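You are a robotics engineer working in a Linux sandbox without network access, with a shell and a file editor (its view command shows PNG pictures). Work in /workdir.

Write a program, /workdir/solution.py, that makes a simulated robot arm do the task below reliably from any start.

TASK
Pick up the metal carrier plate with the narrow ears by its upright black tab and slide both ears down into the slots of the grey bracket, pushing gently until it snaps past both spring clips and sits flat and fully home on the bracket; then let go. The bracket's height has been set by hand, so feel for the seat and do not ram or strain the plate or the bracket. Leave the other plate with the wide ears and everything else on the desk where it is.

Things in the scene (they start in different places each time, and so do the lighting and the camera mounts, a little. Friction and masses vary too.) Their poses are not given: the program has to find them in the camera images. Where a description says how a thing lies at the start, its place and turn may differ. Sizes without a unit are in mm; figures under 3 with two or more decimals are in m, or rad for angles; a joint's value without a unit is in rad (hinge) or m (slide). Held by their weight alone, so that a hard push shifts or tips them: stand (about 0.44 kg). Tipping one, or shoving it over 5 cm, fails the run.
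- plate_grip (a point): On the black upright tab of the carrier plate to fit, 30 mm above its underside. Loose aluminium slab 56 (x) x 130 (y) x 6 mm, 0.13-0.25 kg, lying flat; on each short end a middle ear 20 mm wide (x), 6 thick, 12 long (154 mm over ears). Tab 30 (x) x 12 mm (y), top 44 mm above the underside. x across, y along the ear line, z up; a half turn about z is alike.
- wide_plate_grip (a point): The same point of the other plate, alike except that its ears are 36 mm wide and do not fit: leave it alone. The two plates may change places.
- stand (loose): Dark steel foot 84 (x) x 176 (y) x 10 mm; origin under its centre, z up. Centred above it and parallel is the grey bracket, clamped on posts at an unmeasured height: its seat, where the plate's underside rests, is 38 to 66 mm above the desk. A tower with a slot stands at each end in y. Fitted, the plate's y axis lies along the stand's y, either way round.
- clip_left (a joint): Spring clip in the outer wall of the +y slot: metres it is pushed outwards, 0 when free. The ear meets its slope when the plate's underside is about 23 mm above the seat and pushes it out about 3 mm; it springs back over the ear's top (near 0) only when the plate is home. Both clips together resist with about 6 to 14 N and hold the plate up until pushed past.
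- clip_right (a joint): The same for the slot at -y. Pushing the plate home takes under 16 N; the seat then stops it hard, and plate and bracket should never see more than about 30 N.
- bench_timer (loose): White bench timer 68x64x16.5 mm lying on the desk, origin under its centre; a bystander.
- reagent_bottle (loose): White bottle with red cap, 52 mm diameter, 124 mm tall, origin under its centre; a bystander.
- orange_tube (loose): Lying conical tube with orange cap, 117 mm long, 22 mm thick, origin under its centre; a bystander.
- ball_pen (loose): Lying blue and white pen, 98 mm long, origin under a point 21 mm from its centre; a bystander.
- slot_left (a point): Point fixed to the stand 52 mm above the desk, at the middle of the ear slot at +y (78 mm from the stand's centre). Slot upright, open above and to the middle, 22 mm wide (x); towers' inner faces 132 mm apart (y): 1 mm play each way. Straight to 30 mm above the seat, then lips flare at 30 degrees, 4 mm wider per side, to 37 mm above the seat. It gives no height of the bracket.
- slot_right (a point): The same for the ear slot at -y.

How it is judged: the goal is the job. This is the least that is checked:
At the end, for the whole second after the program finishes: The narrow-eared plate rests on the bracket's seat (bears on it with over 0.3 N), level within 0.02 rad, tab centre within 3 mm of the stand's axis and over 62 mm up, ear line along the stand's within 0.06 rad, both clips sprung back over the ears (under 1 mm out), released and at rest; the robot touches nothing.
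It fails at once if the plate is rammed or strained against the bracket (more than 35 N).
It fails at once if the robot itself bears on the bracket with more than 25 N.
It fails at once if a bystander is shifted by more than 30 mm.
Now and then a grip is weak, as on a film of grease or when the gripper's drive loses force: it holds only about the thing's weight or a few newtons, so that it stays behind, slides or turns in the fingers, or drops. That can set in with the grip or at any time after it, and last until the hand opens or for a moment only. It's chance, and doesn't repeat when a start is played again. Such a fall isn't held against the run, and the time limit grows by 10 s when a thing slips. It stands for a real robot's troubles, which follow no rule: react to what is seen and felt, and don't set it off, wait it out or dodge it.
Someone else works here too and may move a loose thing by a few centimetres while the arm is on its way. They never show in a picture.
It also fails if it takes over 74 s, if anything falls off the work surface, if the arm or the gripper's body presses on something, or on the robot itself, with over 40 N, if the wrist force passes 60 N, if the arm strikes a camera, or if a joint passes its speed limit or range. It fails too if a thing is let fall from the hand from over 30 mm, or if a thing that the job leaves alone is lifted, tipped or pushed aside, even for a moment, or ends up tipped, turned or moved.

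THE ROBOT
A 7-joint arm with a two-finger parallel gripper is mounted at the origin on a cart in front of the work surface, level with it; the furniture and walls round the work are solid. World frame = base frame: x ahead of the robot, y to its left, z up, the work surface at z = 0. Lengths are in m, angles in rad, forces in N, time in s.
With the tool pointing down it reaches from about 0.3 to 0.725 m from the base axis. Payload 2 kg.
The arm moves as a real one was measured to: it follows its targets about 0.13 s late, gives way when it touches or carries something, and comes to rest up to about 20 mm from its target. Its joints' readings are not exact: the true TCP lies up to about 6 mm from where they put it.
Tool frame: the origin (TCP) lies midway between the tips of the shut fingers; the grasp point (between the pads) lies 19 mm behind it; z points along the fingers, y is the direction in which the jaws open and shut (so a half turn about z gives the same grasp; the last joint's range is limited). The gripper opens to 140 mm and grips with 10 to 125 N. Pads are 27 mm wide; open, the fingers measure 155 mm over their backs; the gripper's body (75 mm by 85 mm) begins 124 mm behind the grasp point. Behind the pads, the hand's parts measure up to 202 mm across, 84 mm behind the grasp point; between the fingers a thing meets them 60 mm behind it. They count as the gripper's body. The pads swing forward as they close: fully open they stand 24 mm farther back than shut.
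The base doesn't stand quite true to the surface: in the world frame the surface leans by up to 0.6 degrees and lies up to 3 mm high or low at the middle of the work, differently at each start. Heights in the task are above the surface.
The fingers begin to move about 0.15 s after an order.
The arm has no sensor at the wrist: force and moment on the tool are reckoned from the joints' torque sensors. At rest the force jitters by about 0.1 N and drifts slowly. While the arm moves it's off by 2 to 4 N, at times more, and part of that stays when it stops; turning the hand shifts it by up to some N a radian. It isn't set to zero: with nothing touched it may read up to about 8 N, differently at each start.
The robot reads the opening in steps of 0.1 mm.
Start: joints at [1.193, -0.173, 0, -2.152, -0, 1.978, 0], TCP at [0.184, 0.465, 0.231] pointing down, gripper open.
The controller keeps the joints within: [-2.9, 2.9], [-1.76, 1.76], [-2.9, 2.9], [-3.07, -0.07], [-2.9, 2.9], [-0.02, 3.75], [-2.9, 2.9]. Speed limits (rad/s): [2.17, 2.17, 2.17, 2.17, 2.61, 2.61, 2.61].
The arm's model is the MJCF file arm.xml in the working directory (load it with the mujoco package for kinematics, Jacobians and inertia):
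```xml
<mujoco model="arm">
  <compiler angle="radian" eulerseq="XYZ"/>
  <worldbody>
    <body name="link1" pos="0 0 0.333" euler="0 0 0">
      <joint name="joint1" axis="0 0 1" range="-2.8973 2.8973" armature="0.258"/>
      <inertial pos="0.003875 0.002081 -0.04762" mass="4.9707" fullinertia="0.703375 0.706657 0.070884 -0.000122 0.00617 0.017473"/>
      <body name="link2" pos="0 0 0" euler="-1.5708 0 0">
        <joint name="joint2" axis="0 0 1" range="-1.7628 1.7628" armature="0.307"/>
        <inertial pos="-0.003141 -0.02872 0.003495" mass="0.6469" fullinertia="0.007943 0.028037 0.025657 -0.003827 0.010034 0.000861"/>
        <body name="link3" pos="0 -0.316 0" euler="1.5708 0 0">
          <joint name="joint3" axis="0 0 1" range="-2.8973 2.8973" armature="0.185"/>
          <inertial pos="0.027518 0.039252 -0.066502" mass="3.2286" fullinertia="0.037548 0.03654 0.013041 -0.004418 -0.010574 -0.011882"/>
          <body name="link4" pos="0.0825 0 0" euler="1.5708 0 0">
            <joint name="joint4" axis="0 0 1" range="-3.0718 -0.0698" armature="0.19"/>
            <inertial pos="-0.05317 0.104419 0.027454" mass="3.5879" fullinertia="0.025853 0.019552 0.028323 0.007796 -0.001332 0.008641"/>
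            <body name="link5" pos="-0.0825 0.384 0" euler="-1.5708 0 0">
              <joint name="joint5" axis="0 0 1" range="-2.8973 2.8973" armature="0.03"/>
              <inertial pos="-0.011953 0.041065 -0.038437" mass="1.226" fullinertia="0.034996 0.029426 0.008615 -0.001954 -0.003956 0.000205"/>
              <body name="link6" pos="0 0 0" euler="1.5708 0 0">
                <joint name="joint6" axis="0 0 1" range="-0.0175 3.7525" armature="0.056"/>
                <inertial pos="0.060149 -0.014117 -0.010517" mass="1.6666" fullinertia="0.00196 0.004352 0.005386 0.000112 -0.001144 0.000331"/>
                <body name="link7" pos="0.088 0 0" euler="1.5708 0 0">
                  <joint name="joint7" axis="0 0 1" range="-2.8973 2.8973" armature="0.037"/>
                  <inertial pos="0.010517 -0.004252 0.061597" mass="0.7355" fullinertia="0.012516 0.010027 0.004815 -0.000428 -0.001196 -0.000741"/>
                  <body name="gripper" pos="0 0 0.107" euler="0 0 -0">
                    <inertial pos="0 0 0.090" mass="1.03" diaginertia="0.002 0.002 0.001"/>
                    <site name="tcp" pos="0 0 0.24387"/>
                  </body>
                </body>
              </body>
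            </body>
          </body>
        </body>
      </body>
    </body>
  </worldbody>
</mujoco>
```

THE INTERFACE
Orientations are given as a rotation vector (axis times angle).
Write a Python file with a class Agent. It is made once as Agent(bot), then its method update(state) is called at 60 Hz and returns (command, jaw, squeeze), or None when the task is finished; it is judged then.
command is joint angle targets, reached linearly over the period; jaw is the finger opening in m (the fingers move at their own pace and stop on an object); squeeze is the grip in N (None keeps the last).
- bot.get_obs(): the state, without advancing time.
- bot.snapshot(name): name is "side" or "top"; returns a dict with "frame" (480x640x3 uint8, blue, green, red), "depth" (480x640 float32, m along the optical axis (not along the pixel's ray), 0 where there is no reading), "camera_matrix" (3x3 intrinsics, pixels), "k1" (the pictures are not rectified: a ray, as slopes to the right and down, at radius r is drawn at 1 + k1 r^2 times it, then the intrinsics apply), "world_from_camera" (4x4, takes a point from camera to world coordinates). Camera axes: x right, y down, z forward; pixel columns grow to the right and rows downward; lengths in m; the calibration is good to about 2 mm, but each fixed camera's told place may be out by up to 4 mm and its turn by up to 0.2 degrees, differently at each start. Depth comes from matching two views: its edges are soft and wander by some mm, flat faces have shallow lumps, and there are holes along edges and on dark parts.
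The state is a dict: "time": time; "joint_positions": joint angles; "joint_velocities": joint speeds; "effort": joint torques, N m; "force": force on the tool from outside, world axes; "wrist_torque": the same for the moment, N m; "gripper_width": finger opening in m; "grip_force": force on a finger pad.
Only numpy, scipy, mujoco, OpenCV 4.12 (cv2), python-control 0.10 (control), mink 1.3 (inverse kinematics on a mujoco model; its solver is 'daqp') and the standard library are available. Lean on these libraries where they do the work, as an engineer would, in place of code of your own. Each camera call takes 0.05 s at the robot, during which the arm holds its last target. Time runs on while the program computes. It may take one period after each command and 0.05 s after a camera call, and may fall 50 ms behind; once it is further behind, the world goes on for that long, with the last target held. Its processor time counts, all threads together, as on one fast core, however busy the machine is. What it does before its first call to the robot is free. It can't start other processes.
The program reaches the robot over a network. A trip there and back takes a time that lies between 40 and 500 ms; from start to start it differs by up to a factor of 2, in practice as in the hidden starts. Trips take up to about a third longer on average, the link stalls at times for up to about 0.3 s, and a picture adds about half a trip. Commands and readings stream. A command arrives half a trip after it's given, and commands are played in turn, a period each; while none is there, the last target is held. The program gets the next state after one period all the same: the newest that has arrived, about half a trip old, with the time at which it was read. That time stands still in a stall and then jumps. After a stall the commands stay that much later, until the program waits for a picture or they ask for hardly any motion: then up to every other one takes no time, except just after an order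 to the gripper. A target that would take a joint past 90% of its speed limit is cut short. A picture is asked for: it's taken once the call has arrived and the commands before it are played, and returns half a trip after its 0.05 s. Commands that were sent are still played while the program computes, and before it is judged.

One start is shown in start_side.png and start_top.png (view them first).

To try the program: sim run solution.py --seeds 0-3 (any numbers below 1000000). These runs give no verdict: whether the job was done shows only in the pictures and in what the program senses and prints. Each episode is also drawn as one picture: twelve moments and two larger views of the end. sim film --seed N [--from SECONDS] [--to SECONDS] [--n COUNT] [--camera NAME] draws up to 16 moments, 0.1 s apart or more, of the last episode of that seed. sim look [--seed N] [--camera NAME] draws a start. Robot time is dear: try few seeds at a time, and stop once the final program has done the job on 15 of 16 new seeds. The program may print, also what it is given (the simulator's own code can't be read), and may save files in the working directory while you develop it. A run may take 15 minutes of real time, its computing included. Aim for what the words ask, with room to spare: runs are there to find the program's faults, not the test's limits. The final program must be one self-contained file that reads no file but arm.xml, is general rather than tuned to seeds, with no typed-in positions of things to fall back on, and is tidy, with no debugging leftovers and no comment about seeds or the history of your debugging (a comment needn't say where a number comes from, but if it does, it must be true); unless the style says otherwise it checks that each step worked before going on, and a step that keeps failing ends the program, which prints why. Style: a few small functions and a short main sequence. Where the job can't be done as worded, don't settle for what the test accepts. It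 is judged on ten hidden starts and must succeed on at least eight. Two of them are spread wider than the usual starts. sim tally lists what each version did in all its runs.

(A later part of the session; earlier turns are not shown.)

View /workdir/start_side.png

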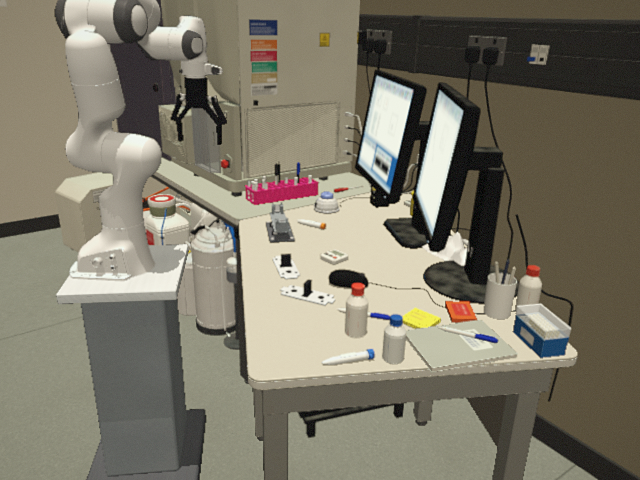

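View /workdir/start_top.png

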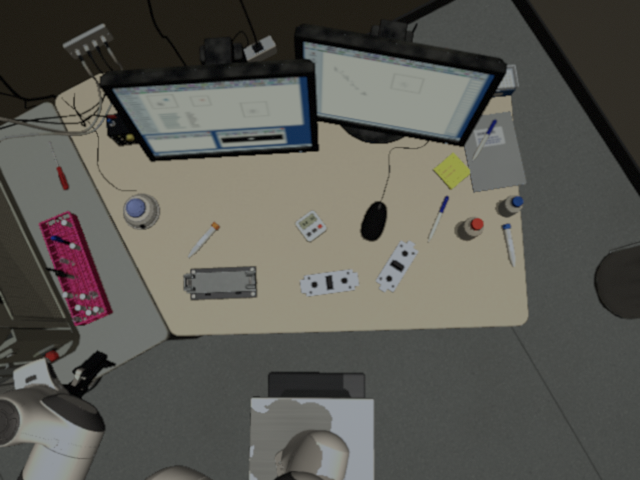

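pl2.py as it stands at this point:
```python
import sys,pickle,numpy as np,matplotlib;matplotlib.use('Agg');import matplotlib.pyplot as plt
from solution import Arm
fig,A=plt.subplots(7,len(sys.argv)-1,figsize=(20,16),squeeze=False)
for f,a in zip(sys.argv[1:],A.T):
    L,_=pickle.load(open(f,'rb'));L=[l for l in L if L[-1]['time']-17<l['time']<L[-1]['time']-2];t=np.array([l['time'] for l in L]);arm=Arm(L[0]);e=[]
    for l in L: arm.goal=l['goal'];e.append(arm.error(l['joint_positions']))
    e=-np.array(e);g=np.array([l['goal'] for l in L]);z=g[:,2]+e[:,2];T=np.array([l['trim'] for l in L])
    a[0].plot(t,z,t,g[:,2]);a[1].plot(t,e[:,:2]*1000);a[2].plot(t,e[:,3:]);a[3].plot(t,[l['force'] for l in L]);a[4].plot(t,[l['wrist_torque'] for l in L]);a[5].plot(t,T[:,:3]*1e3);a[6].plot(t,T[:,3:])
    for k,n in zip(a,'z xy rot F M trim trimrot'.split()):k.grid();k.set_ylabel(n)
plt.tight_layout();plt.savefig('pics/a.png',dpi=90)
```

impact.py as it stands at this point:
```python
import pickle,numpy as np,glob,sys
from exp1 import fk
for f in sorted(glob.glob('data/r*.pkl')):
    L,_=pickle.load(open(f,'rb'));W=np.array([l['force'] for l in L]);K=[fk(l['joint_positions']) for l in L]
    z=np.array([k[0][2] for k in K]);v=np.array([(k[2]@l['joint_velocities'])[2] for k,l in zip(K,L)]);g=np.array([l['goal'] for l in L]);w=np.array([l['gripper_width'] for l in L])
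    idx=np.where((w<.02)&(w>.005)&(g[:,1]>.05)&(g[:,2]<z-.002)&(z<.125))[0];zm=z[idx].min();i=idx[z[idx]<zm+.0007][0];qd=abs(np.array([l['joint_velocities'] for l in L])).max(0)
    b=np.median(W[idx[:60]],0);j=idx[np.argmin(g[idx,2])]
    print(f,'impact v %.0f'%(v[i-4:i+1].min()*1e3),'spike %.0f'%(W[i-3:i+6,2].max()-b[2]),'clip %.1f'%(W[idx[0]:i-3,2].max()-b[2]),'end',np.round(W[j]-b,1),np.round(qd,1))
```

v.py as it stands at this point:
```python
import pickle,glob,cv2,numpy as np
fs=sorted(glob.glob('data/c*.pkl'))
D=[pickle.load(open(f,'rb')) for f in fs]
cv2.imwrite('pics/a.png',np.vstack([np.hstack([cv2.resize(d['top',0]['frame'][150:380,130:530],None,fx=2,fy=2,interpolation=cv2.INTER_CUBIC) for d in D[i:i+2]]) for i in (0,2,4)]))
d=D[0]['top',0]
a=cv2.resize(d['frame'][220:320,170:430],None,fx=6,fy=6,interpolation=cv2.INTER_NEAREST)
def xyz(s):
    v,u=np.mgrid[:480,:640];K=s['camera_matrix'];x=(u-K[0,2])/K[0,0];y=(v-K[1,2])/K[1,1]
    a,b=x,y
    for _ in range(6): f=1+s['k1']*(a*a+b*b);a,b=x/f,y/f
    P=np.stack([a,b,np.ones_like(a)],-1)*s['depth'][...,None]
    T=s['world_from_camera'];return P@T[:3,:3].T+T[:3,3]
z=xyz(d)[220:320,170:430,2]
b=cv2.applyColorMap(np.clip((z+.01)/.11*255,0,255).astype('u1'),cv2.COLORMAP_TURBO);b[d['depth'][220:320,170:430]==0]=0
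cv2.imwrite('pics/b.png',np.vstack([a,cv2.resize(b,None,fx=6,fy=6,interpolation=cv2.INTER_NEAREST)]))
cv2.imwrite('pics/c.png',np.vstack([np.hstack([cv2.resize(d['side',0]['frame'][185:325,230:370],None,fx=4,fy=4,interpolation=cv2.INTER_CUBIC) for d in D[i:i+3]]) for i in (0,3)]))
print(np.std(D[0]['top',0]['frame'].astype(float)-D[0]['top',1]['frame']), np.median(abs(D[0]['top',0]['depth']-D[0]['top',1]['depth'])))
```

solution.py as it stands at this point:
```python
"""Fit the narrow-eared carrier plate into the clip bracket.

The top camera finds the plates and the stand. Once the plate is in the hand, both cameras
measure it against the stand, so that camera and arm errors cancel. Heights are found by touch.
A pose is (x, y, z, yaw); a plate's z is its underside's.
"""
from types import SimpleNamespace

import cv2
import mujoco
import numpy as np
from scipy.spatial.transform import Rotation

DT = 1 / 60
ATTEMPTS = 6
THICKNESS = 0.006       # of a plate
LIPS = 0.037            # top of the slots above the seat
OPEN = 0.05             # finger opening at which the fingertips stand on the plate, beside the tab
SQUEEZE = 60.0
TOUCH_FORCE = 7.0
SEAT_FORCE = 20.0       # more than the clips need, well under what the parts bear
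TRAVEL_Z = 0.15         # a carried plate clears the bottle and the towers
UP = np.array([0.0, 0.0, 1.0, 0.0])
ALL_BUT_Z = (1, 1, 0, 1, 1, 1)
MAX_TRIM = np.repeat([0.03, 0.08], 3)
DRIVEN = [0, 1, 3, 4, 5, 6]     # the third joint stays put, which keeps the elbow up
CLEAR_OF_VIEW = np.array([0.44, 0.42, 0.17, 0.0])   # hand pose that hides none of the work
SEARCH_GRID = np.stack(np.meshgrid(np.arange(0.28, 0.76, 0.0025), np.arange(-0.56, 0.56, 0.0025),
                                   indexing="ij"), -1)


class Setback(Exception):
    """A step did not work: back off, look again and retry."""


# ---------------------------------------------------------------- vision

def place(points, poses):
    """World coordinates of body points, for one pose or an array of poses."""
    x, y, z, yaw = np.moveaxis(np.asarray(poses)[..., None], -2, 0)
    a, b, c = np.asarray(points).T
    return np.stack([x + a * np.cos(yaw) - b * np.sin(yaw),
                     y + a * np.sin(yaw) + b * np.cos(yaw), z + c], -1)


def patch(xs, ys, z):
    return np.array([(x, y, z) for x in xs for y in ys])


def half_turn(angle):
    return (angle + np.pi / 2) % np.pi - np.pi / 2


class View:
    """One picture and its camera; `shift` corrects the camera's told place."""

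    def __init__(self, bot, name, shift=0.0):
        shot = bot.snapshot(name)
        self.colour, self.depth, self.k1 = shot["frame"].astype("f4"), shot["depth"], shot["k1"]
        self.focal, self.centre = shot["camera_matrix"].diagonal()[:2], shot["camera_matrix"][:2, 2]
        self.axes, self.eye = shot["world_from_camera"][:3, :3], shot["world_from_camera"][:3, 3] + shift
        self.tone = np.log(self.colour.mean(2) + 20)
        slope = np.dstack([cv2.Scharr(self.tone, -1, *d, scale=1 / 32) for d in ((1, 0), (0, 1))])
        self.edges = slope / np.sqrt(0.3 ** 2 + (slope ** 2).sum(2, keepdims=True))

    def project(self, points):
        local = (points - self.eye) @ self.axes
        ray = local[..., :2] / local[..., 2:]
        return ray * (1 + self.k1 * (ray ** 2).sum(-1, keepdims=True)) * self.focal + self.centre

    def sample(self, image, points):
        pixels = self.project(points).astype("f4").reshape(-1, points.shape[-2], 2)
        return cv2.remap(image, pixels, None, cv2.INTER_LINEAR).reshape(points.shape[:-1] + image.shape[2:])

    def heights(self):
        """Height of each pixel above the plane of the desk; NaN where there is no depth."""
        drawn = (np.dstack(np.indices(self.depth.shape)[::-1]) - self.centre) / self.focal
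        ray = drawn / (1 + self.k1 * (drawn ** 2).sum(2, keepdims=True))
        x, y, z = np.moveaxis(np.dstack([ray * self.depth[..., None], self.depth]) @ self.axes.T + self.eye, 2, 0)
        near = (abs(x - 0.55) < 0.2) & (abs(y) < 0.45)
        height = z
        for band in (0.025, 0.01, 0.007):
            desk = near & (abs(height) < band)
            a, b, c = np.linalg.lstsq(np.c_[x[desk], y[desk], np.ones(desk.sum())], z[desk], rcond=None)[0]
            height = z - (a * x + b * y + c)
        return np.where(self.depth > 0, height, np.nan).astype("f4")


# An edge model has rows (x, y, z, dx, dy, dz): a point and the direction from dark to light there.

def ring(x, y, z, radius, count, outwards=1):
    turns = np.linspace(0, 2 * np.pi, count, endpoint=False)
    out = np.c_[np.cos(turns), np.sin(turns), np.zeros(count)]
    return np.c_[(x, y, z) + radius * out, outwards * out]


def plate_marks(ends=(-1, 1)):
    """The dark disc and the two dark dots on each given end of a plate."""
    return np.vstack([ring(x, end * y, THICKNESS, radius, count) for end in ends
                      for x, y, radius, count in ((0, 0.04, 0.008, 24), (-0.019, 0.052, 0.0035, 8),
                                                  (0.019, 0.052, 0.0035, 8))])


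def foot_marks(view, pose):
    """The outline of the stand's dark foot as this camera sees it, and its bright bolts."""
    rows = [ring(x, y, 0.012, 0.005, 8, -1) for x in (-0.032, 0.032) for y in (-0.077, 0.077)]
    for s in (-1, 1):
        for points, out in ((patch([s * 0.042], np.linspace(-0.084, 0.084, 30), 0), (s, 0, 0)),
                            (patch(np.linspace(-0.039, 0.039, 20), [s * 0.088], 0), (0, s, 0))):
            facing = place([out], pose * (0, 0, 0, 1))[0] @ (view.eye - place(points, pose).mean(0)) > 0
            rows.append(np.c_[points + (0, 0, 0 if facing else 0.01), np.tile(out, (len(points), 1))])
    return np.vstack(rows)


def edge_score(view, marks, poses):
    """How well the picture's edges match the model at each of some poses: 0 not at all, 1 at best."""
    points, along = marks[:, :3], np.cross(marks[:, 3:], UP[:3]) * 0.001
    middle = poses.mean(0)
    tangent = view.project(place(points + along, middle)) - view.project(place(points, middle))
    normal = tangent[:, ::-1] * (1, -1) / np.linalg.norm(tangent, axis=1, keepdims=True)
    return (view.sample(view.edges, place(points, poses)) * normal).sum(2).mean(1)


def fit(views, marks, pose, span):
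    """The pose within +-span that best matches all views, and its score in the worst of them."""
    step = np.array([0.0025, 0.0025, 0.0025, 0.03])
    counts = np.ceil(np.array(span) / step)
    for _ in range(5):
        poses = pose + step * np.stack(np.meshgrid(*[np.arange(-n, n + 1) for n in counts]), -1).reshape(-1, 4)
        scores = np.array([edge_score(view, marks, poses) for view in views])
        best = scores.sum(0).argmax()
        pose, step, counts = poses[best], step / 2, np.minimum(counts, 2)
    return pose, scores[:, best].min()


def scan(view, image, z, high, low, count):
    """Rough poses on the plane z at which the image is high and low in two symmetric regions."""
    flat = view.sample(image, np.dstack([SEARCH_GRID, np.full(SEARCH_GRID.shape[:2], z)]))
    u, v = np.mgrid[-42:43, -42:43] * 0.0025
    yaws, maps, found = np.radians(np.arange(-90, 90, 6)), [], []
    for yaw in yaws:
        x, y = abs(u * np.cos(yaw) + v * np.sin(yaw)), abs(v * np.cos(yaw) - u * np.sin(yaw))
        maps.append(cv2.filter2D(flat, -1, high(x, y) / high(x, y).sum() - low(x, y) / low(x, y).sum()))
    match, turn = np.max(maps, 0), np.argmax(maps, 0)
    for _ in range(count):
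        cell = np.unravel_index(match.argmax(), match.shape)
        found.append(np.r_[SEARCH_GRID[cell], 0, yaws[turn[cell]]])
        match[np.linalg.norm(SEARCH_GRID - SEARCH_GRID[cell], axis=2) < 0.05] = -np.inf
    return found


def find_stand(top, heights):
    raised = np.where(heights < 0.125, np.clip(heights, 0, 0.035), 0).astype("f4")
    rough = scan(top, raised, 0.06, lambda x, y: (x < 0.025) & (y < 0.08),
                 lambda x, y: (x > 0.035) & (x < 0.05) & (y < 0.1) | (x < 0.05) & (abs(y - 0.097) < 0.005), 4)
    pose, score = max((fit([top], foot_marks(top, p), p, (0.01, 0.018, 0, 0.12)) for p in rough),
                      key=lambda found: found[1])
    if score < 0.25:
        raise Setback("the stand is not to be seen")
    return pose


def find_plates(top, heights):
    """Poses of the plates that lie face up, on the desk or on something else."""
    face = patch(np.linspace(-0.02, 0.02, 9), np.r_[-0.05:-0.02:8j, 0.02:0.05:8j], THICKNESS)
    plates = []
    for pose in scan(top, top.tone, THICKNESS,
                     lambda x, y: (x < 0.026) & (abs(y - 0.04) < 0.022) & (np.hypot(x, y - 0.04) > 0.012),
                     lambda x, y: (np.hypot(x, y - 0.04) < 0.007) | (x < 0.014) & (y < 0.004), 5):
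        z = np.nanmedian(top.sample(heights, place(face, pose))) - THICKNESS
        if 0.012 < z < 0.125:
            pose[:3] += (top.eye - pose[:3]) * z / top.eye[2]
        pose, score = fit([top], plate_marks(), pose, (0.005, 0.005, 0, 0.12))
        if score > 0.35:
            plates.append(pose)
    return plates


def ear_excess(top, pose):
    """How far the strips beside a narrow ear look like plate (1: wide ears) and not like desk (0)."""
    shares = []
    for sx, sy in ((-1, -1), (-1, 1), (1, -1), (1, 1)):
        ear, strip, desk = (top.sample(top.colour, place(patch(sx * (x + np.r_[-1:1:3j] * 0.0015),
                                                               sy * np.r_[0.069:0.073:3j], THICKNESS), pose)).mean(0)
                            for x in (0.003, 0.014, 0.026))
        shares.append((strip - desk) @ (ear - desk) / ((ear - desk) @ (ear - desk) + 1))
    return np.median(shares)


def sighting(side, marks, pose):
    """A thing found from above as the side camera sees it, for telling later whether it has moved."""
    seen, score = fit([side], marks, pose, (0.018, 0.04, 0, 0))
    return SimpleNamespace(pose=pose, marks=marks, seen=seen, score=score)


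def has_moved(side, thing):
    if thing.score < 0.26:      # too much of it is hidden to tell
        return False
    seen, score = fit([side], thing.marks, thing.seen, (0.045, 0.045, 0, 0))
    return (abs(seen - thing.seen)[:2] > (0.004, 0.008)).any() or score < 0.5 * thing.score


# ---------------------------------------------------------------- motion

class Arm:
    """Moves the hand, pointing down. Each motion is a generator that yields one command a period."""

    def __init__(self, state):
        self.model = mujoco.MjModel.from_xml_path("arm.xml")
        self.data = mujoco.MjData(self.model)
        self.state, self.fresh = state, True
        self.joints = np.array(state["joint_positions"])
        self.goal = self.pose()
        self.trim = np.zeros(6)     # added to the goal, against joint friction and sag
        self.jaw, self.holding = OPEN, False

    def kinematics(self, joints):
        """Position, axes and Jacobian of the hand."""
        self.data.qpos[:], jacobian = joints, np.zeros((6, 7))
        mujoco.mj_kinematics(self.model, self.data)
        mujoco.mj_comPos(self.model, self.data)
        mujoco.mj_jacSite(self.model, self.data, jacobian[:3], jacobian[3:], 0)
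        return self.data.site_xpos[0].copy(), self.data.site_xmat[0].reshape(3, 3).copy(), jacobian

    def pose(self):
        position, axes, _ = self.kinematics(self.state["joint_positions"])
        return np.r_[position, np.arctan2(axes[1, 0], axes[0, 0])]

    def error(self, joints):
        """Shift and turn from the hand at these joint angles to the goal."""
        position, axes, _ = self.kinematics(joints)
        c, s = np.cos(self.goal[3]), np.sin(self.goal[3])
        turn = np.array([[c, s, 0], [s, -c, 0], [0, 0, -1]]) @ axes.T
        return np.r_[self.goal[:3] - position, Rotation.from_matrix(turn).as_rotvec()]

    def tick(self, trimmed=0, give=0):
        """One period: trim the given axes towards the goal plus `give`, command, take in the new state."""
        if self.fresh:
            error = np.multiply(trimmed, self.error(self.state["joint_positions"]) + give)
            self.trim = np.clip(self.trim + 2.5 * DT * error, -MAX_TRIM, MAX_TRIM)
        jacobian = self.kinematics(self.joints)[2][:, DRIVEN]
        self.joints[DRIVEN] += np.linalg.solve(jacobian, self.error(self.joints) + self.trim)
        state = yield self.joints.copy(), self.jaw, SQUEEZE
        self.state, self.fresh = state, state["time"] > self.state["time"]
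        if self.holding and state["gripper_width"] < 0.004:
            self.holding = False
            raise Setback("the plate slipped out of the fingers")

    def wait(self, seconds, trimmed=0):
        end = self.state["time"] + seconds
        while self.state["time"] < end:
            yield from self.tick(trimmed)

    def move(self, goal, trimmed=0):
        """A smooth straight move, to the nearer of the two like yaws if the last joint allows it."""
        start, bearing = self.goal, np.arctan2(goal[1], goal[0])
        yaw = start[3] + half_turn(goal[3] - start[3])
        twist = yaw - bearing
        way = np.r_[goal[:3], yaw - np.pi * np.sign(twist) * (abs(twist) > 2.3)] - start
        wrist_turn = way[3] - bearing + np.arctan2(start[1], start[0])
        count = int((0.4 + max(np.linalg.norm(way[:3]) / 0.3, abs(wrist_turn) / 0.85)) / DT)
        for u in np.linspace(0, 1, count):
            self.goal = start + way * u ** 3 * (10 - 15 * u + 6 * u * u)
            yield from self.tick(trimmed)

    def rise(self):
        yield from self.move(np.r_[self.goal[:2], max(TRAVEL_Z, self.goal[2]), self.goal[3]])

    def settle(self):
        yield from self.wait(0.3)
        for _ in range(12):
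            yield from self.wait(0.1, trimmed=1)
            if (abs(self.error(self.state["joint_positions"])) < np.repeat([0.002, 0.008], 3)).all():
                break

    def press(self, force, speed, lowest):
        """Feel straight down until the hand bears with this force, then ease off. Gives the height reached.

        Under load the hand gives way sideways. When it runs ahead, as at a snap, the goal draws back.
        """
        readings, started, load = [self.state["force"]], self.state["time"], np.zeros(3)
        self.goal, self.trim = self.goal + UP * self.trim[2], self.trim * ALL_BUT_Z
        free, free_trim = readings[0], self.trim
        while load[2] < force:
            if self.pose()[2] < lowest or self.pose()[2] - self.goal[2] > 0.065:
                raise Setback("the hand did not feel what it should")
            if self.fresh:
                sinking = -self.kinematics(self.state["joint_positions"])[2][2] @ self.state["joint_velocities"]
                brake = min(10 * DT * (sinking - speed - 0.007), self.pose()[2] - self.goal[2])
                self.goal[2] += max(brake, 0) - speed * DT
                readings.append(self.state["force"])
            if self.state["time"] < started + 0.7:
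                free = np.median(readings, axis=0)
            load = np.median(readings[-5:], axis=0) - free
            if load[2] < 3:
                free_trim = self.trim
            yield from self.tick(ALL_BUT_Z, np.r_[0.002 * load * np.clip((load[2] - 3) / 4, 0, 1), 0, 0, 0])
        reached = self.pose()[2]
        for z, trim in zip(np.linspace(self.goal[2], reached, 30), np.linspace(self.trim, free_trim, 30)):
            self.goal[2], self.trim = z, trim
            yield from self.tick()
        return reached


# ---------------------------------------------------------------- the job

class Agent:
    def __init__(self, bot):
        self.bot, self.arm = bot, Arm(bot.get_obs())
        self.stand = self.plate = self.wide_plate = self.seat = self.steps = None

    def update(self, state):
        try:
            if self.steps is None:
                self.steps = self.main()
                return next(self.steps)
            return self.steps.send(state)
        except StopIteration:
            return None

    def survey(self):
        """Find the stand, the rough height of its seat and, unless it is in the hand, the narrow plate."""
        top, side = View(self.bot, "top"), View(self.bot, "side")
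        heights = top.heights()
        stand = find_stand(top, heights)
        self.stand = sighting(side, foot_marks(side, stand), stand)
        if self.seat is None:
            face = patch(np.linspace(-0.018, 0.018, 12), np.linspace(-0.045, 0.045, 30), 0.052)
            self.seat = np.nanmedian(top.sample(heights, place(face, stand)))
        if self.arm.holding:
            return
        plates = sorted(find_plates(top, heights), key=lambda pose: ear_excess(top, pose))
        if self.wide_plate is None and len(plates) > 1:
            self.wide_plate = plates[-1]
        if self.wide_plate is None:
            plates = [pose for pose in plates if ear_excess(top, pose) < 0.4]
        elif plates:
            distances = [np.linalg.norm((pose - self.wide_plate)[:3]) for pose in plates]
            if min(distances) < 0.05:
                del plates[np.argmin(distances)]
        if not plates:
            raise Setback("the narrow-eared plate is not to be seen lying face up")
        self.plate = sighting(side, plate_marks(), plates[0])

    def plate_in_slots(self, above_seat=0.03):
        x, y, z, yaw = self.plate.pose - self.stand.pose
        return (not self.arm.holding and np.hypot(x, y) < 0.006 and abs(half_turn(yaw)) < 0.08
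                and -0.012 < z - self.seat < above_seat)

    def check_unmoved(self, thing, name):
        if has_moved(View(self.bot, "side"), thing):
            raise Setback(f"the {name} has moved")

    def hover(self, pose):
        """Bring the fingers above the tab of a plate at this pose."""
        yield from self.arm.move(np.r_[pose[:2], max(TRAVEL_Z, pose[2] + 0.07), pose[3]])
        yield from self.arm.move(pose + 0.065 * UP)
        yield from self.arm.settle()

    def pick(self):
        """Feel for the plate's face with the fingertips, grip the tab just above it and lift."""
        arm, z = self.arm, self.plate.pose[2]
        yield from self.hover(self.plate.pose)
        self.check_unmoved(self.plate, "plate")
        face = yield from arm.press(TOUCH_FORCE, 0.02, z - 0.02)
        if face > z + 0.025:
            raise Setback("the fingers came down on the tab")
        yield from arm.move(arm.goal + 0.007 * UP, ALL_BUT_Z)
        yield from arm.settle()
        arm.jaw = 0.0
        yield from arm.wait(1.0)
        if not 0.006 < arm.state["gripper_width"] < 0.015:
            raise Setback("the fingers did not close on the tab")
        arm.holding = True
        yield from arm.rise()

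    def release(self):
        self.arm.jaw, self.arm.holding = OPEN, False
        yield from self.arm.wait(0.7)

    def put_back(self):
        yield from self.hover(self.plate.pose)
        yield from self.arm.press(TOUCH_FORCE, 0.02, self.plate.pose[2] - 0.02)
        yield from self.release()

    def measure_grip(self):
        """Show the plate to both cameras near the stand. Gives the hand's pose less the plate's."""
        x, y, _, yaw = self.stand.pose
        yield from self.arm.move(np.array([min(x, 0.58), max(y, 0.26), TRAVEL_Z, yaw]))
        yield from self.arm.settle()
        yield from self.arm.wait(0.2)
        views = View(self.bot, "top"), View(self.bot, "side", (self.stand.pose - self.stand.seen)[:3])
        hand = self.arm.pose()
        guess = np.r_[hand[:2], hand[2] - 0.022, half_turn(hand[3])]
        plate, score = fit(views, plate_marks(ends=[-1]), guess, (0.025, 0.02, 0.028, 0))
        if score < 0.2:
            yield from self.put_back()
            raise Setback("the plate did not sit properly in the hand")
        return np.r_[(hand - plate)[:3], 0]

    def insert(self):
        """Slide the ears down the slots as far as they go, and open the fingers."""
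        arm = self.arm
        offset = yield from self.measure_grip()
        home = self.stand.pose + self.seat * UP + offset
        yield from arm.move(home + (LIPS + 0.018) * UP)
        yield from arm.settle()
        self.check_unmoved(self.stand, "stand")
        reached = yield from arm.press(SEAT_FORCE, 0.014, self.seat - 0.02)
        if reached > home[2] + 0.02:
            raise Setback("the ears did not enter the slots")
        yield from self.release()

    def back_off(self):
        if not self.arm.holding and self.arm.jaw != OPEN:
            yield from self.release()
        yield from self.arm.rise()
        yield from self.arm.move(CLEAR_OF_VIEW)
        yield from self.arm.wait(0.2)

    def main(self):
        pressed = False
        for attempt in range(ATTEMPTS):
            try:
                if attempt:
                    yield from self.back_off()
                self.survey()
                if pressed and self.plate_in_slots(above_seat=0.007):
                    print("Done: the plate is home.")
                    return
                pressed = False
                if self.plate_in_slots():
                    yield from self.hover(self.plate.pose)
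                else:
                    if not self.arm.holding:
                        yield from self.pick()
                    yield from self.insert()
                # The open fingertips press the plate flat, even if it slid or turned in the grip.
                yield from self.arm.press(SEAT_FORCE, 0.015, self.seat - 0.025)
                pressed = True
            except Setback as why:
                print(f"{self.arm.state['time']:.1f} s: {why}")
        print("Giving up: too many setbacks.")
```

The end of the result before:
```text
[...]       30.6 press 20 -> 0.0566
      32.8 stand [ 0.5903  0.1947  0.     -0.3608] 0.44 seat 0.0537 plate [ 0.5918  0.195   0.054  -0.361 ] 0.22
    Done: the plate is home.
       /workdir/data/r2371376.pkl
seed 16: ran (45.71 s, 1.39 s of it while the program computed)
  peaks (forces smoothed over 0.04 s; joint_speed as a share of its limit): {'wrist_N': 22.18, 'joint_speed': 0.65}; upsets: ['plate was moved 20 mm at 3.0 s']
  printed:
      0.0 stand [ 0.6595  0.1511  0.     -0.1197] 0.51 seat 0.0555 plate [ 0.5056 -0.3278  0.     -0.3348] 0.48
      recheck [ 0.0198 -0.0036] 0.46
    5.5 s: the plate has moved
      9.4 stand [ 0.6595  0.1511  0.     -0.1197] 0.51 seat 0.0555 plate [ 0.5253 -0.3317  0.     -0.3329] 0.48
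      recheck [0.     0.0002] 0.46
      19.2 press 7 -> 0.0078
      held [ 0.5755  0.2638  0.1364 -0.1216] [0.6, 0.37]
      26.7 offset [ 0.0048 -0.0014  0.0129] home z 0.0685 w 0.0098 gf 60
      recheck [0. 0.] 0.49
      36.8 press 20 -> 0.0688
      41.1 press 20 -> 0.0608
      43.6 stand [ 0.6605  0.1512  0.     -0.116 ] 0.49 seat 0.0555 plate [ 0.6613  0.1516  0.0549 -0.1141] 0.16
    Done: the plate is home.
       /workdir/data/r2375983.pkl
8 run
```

```bash
cd /workdir; python impact.py; python pl2.py data/r2367744.pkl data/r2371830.pkl data/r2375983.pkl; cat > v5.py <<'E'
import pickle,glob,cv2,numpy as np
from solution import *
np.set_printoptions(precision=3,suppress=True,linewidth=200)
class B:
    def __init__(s,d):s.d=d
    def snapshot(s,n):return s.d
R=[]
for f in sorted(glob.glob('data/r*.pkl')):
    L,P=pickle.load(open(f,'rb'));T=[p[2] for p in P if p[1]=='top'];S=[p[2] for p in P if p[1]=='side'];o=[]
    for t in(T[0],T[-1]):
        top=View(B(t),0);h=top.heights();st=find_stand(top,h);o+=[edge_score(top,foot_marks(top,st),st[None])[0]];o+=[np.array([(edge_score(top,plate_marks(),p[None])[0],ear_excess(top,p)) for p in find_plates(top,h)]).ravel()]
    print(f,*o);r=[]
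    for t in(T[0],T[-2],T[-1],S[0],S[-3],S[-1]):
        u,v=View(B(t),0).project(st[:3]+[0,0,.07]).astype(int);r.append(cv2.resize(t['frame'][v-38:v+38,u-55:u+45],(300,228),interpolation=cv2.INTER_CUBIC))
    R.append(np.hstack(r))
cv2.imwrite('pics/b.png',np.vstack(R[:8]))
E
python v5.py
```

View /workdir/pics/a.png

View /workdir/pics/b.png

```text
data/r2364484.pkl impact v -0 spike -2 clip 2.1 end [-1.2 -0.3 17.6] [1.7 1.  0.1 0.7 0.1 0.8 1.1]
data/r2364636.pkl impact v -1 spike 0 clip 1.8 end [-1.9 -0.9 16.6] [1.3 0.6 0.1 0.7 0.2 0.9 1.3]
data/r2365142.pkl impact v -0 spike 2 clip 21.7 end [-1.2 -0.3 16.8] [1.4 0.7 0.1 0.6 0.1 0.8 1.5]
data/r2367744.pkl impact v -1 spike 2 clip 21.8 end [-0.   1.2 16.8] [1.8 1.2 0.1 0.9 0.1 0.7 1.3]
data/r2371376.pkl impact v -0 spike -2 clip 1.9 end [-1.4 -0.6 15.4] [1.2 0.7 0.  0.7 0.1 1.  1.3]
data/r2371830.pkl impact v -13 spike 11 clip 3.7 end [-0.5 -0.9 16.4] [1.5 0.8 0.1 0.7 0.  0.8 1.4]
data/r2372545.pkl impact v -1 spike 4 clip 7.1 end [-0.6 -1.3 16.9] [1.4 0.7 0.1 0.8 0.1 0.9 1. ]
data/r2375983.pkl impact v -1 spike -0 clip 2.0 end [ 0.2  0.2 15.2] [1.4 0.9 0.1 0.8 0.  0.7 0.8]
data/r2364484.pkl 0.51115325555219 [ 0.663 -0.103  0.655  0.887] 0.49453506524612817 [ 0.673 -0.267  0.655  0.892]
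data/r2364636.pkl 0.41862611260813976 [ 0.634  0.965  0.621 -0.014] 0.391972188033935 [ 0.635  0.969  0.623 -0.075]
data/r2365142.pkl 0.5090767180730523 [ 0.66   0.908  0.664 -0.238] 0.48844949405934696 [0.66  0.893 0.664 0.02 ]
data/r2367744.pkl 0.3967148901858008 [ 0.676 -0.154  0.66   0.879] 0.3197152339567944 [ 0.669 -0.558  0.661  0.88 ]
data/r2371376.pkl 0.4614327501240375 [ 0.571  0.813  0.575 -0.089] 0.42904573701035176 [ 0.573  0.83   0.593 -0.172]
data/r2371830.pkl 0.4186422594298102 [ 0.672 -0.077  0.675  0.933] 0.31892525603564903 [ 0.689 -0.488  0.674  0.931]
data/r2372545.pkl 0.4615012514594196 [0.658 0.902 0.636 0.001] 0.43636660763563645 [ 0.658  0.897  0.657 -0.115]
data/r2375983.pkl 0.4673528647288154 [ 0.667 -0.168  0.65   0.88 ] 0.3399972093428249 [ 0.686 -0.353  0.651  0.886]
```

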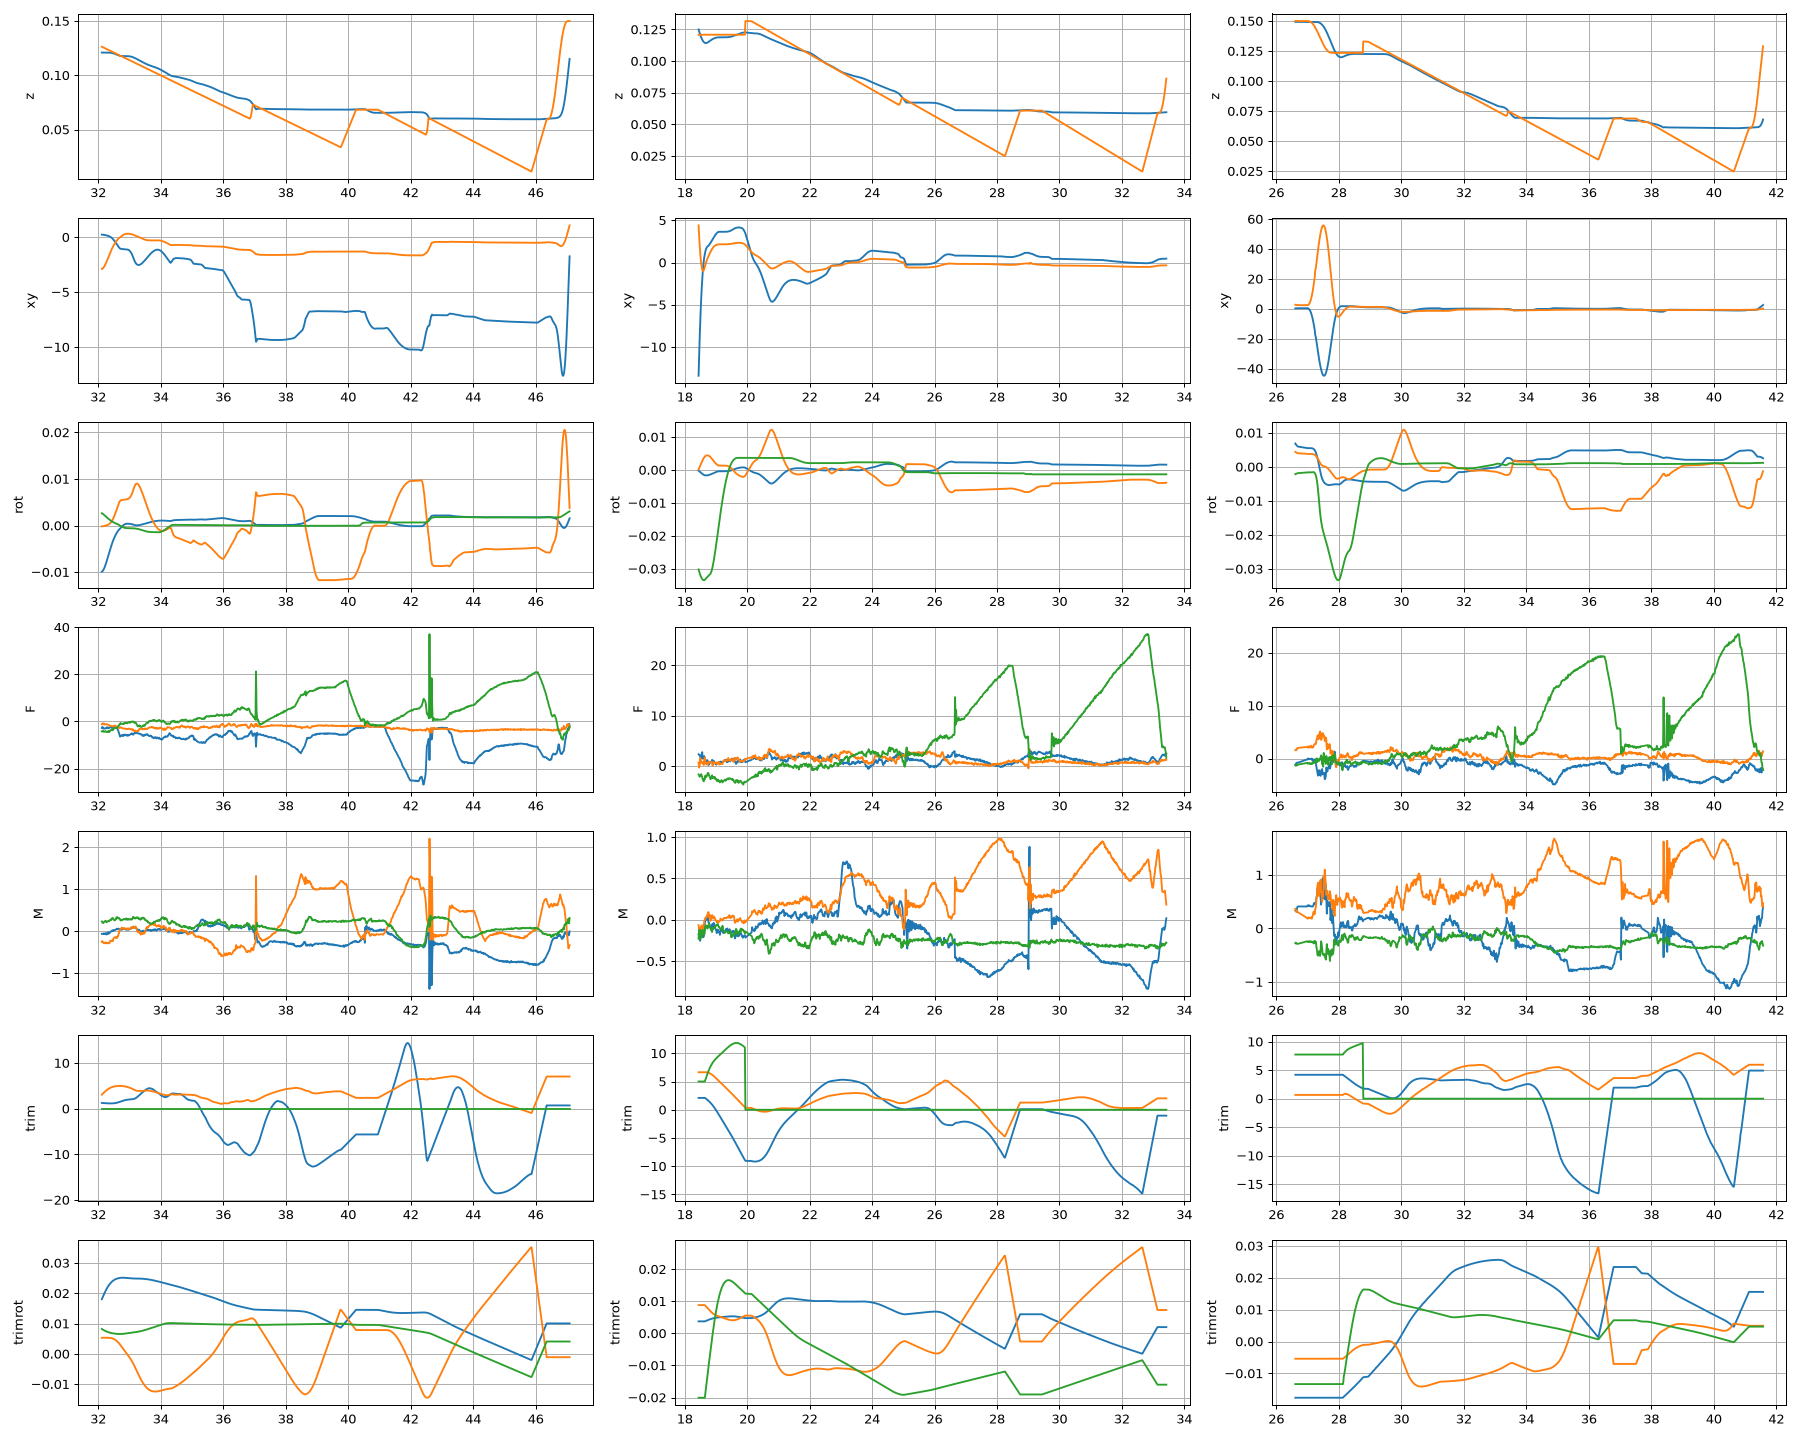

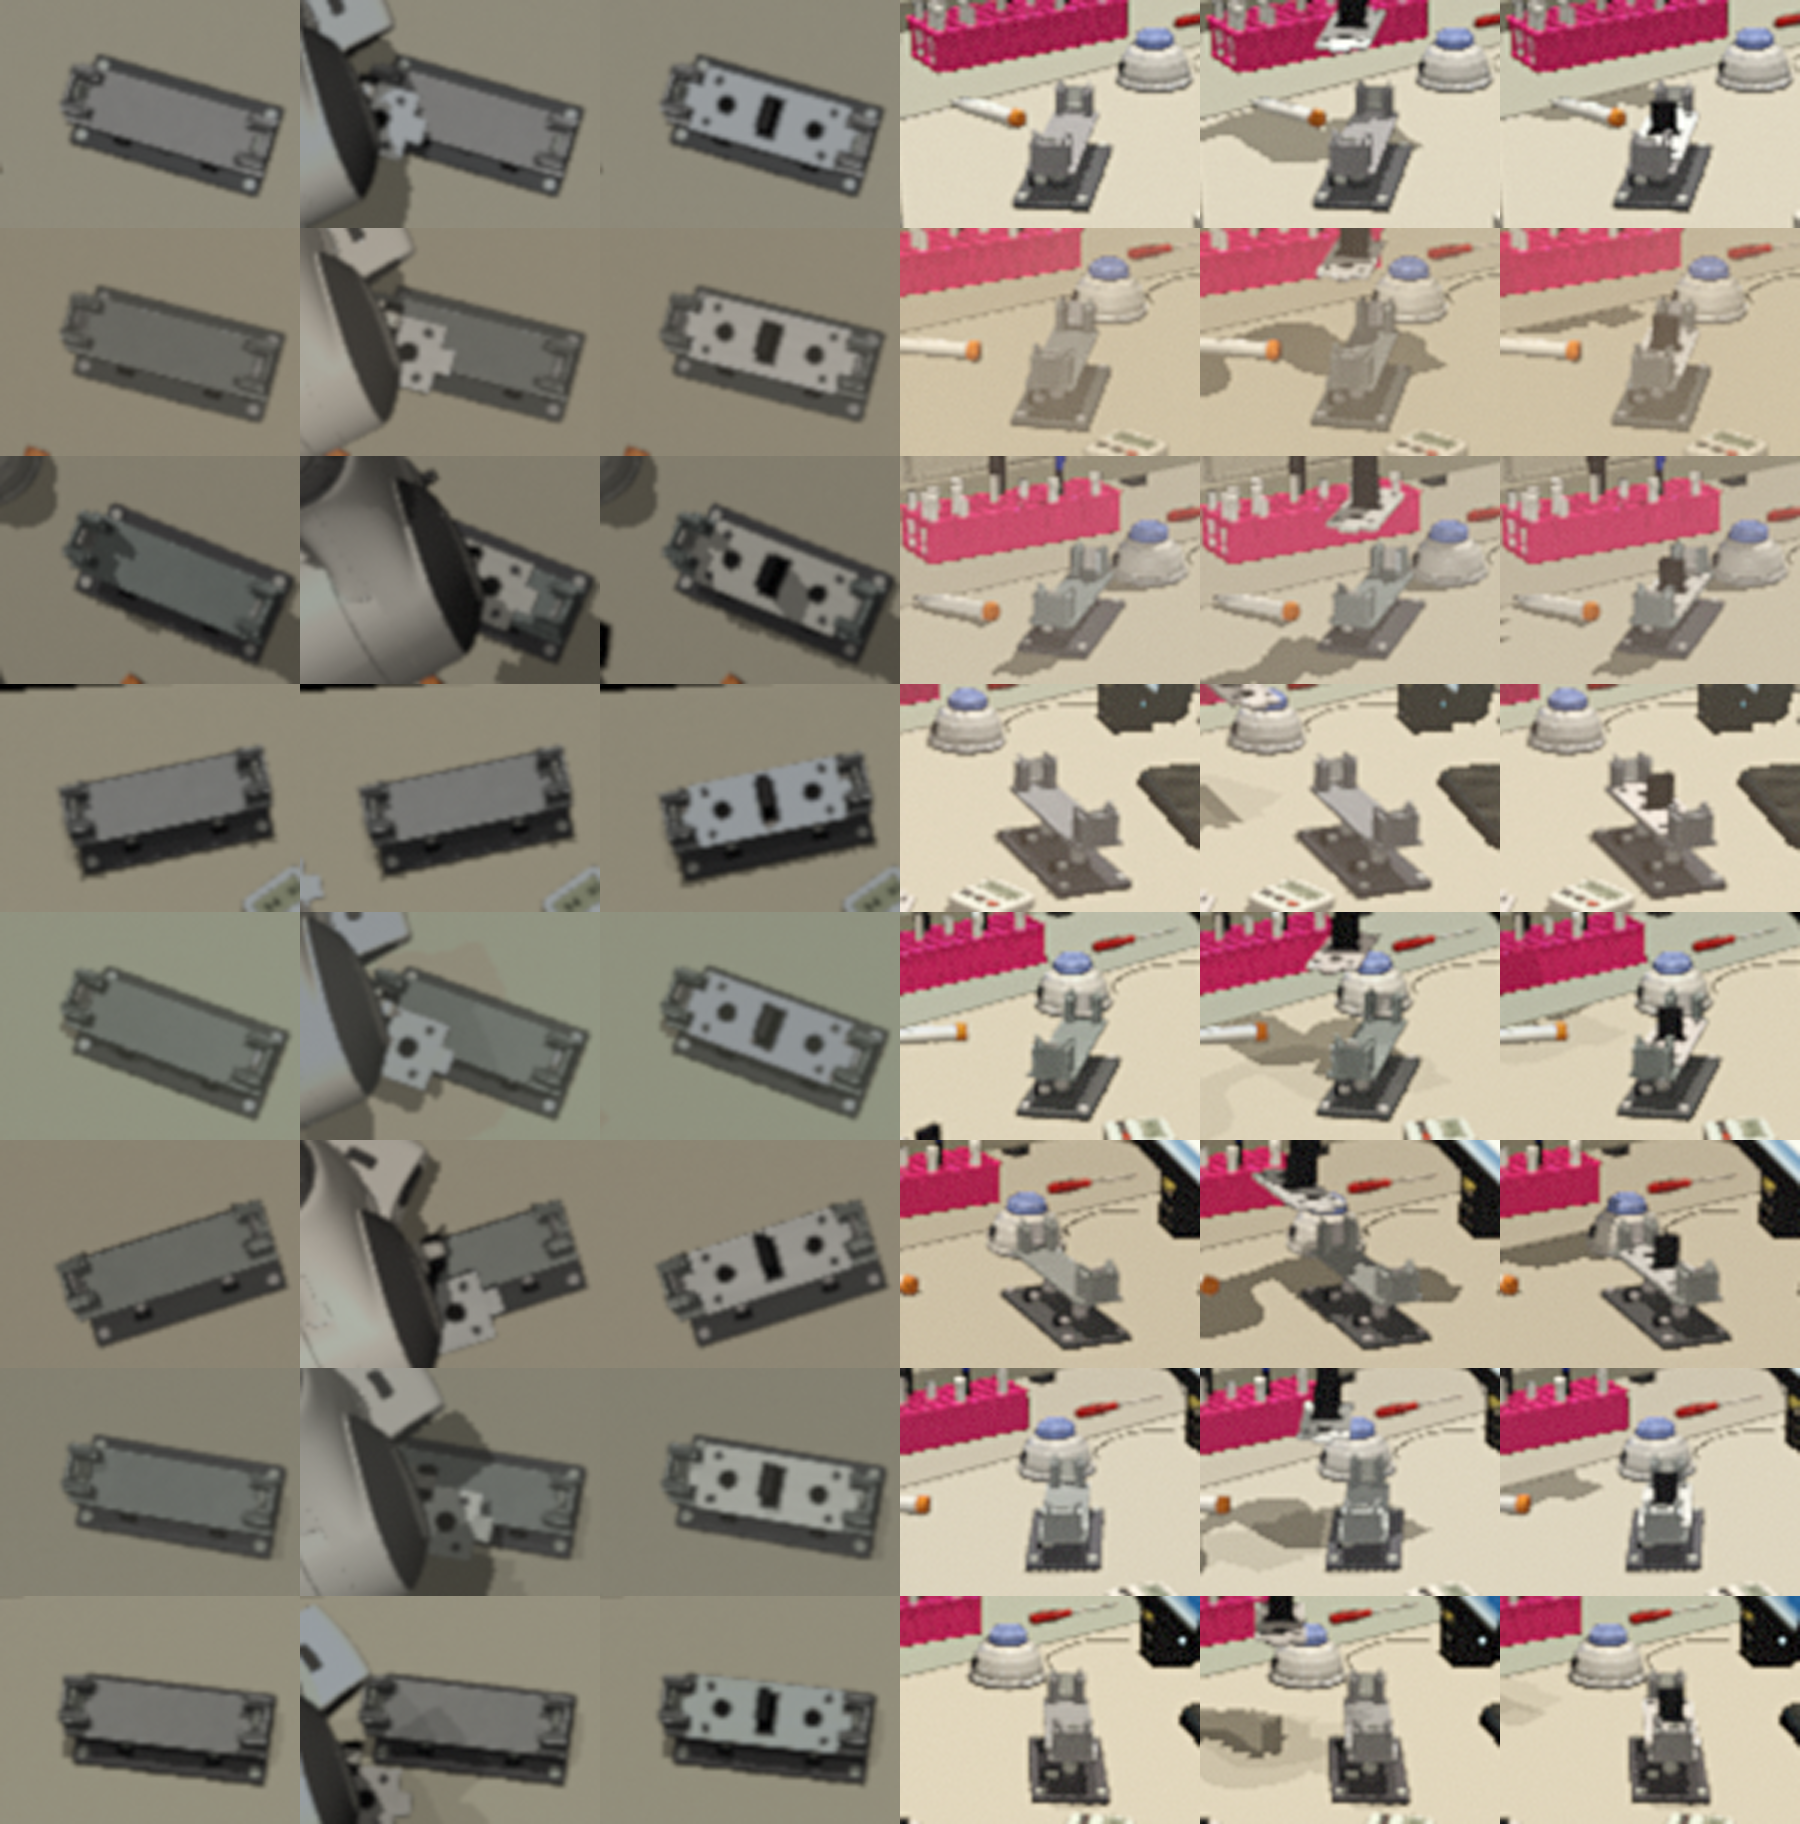

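```bash
cd /workdir; python - <<'E'
s=open('solution.py').read()
def R(a,b):
    global s
    assert s.count(a)==1,a
    s=s.replace(a,b)
R('''        self.tone = np.log(self.colour.mean(2) + 20)
''','''        grey = self.colour.mean(2)
        self.tone = np.log(np.maximum(grey - np.percentile(grey, 1), 0) + 20)   # evens out haze and shadow
''')
R('''    def heights(self):
        """Height of each pixel above the plane of the desk; NaN where there is no depth."""
''','''    def cloud(self):
        """Images of world x, y and height above the plane of the desk; NaN where there is no depth."""
''')
R('''        return np.where(self.depth > 0, height, np.nan).astype("f4")''','''        return np.where(self.depth > 0, [x, y, height], np.nan).astype("f4")''')
R('''and its score in the worst of them."""''','''and its mean score in them."""''')
R('''        scores = np.array([edge_score(view, marks, poses) for view in views])
        best = scores.sum(0).argmax()
        pose, step, counts = poses[best], step / 2, np.minimum(counts, 2)
    return pose, scores[:, best].min()''','''        scores = np.mean([edge_score(view, marks, poses) for view in views], 0)
        pose, step, counts = poses[scores.argmax()], step / 2, np.minimum(counts, 2)
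    return pose, scores.max()''')
R('''def sighting(''','''def lean_needed(cloud, stand):
    """How far the hand must lean back for the wrist to clear whatever rises behind the stand."""
    x, y, z = cloud
    behind = (x > stand[0]) & (abs(y - stand[1]) < 0.1) & (z > 0.3) & (z < 0.42)
    wall = np.percentile(x[behind], 5) if behind.sum() > 50 else np.inf
    return np.clip((stand[0] + WRIST_ROOM - wall) / WRIST_HEIGHT, 0, 0.25)


def sighting(''')
R("UP = np","WRIST_ROOM = 0.115      # the wrist's overhang ahead of the fingers, with a margin\nWRIST_HEIGHT = 0.28     # of that overhang above the fingertips\nUP = np")
R("if thing.score < 0.26: ","if thing.score < 0.2: ")
R('''        self.jaw, self.holding = OPEN, False

    def kin''','''        self.lean = self.wanted_lean = 0.0      # backwards, about the line in which the jaws shut
        self.jaw, self.holding = OPEN, False

    def kin''')
R('''        c, s = np.cos(self.goal[3]), np.sin(self.goal[3])
        turn = np.array([[c, s, 0], [s, -c, 0], [0, 0, -1]]) @ axes.T
        return np.r_[self.goal[:3] - position, Rotation.from_matrix(turn).as_rotvec()]
''','''        turn = Rotation.from_euler("ZYX", [self.goal[3], -self.lean, np.pi]) * Rotation.from_matrix(axes.T)
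        return np.r_[self.goal[:3] - position, turn.as_rotvec()]
''')
R('''        jacobian = self.kinematics(self.joints)''','''        self.lean += np.clip(self.wanted_lean - self.lean, -0.15 * DT, 0.15 * DT)
        jacobian = self.kinematics(self.joints)''')
a=s.index('        """A smooth straight move');b=s.index("        count = int((0.4")
s=s[:a]+'''        """A smooth straight move. Of two yaws half a turn apart, the hand takes the one facing ahead."""
        start = self.goal
        way = np.r_[goal[:3], half_turn(goal[3])] - start
        wrist_turn = way[3] - np.arctan2(goal[1], goal[0]) + np.arctan2(start[1], start[0])
'''+s[b:]
R('''        heights = top.heights()
''','''        cloud = top.cloud()
        heights = cloud[2]
''')
R('''place(face, stand)))
''','''place(face, stand)))
            self.arm.wanted_lean = lean_needed(cloud, stand)
''')
R("np.r_[hand[:2], hand[2] - 0.022, half_turn(hand[3])]","hand - 0.022 * UP")
R("plate, score = fit(views, plate_marks(ends=[-1]), guess,","plate, score = fit(views, plate_marks(ends=[-1]), hand - 0.022 * UP,")
R("        guess = hand - 0.022 * UP\n","")
R("if score < 0.2:\n            yield","if score < 0.3:\n            yield")
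R('''enter the slots")
        yield from self.release()
''','''enter the slots")
        yield from self.release()
        yield from arm.move(arm.goal + 0.012 * UP)
''')
open('solution.py','w').write(s)
E
cat > v6.py <<'E'
import pickle,glob,cv2,numpy as np
from solution import *
np.set_printoptions(precision=3,suppress=True,linewidth=200)
class B:
    def __init__(s,d):s.d=d
    def snapshot(s,n):return s.d
for f in sorted(glob.glob('data/r*.pkl')):
    L,P=pickle.load(open(f,'rb'));T=[p for p in P if p[1]=='top'];S=[p for p in P if p[1]=='side'];V=lambda p,sh=0:View(B(p[2]),0,sh)
    top,side=V(T[0]),V(S[0]);c=top.cloud();st=find_stand(top,c[2]);s=sighting(side,foot_marks(side,st),st)
    ps=[sighting(side,plate_marks(),p).score for p in find_plates(top,c[2])]
    # scores on empty places
    raised=np.where(c[2] < 0.125, np.clip(c[2], 0, 0.035), 0).astype("f4")
    fs=max(fit([top],foot_marks(top,p),p,(.01,.018,0,.12))[1] for p in [np.array([x,y,0,0.]) for x in(.45,.63) for y in(-.45,-.15,.46)])
    arm=Arm(L[T[-2][0]]);h=arm.pose();h[3]=half_turn(h[3]);vs=[V(T[-2]),V(S[-3],(st-s.seen)[:3])]
    g=[fit(vs,plate_marks([-1]),h-.022*UP+d,(.025,.02,.028,0))[1] for d in([0,0,0,0],[.055,0,0,0],[-.055,0,0,0],[0,-.06,0,0],[0,0,.06,0])]
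    t2=V(T[-1]);s2=find_stand(t2,t2.cloud()[2])
    print(f,st[:2],'lean %.3f'%lean_needed(c,st),'top stand',edge_score(top,foot_marks(top,st),st[None]),edge_score(t2,foot_marks(t2,s2),s2[None]),'false %.2f'%fs,'side stand %.2f'%s.score,np.array(ps),'held',np.array(g))
E
python v6.py
```

```text
data/r2364484.pkl [0.494 0.167] lean 0.000 top stand [0.526] [0.509] false 0.08 side stand 0.47 [0.5   0.385] held [0.485 0.273 0.238 0.228 0.418]
data/r2364636.pkl [0.548 0.19 ] lean 0.000 top stand [0.457] [0.429] false 0.10 side stand 0.37 [0.326 0.419] held [0.49  0.206 0.166 0.191 0.373]
data/r2365142.pkl [0.513 0.285] lean 0.000 top stand [0.528] [0.507] false 0.08 side stand 0.31 [0.374 0.576] held [0.511 0.193 0.205 0.222 0.407]
data/r2367744.pkl [0.689 0.077] lean 0.099 top stand [0.409] [0.329] false 0.10 side stand 0.43 [0.507 0.379] held [0.542 0.266 0.178 0.199 0.435]
data/r2371376.pkl [0.59  0.195] lean 0.000 top stand [0.5] [0.466] false 0.09 side stand 0.46 [0.487 0.518] held [0.453 0.202 0.214 0.158 0.376]
data/r2371830.pkl [0.646 0.234] lean 0.023 top stand [0.437] [0.336] false 0.08 side stand 0.44 [0.68 0.45] held [0.535 0.265 0.235 0.224 0.465]
data/r2372545.pkl [0.613 0.222] lean 0.000 top stand [0.523] [0.505] false 0.11 side stand 0.50 [0.522 0.336] held [0.53  0.241 0.143 0.239 0.432]
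data/r2375983.pkl [0.66  0.151] lean 0.042 top stand [0.48] [0.35] false 0.11 side stand 0.53 [0.502 0.4  ] held [0.508 0.278 0.165 0.216 0.375]
```

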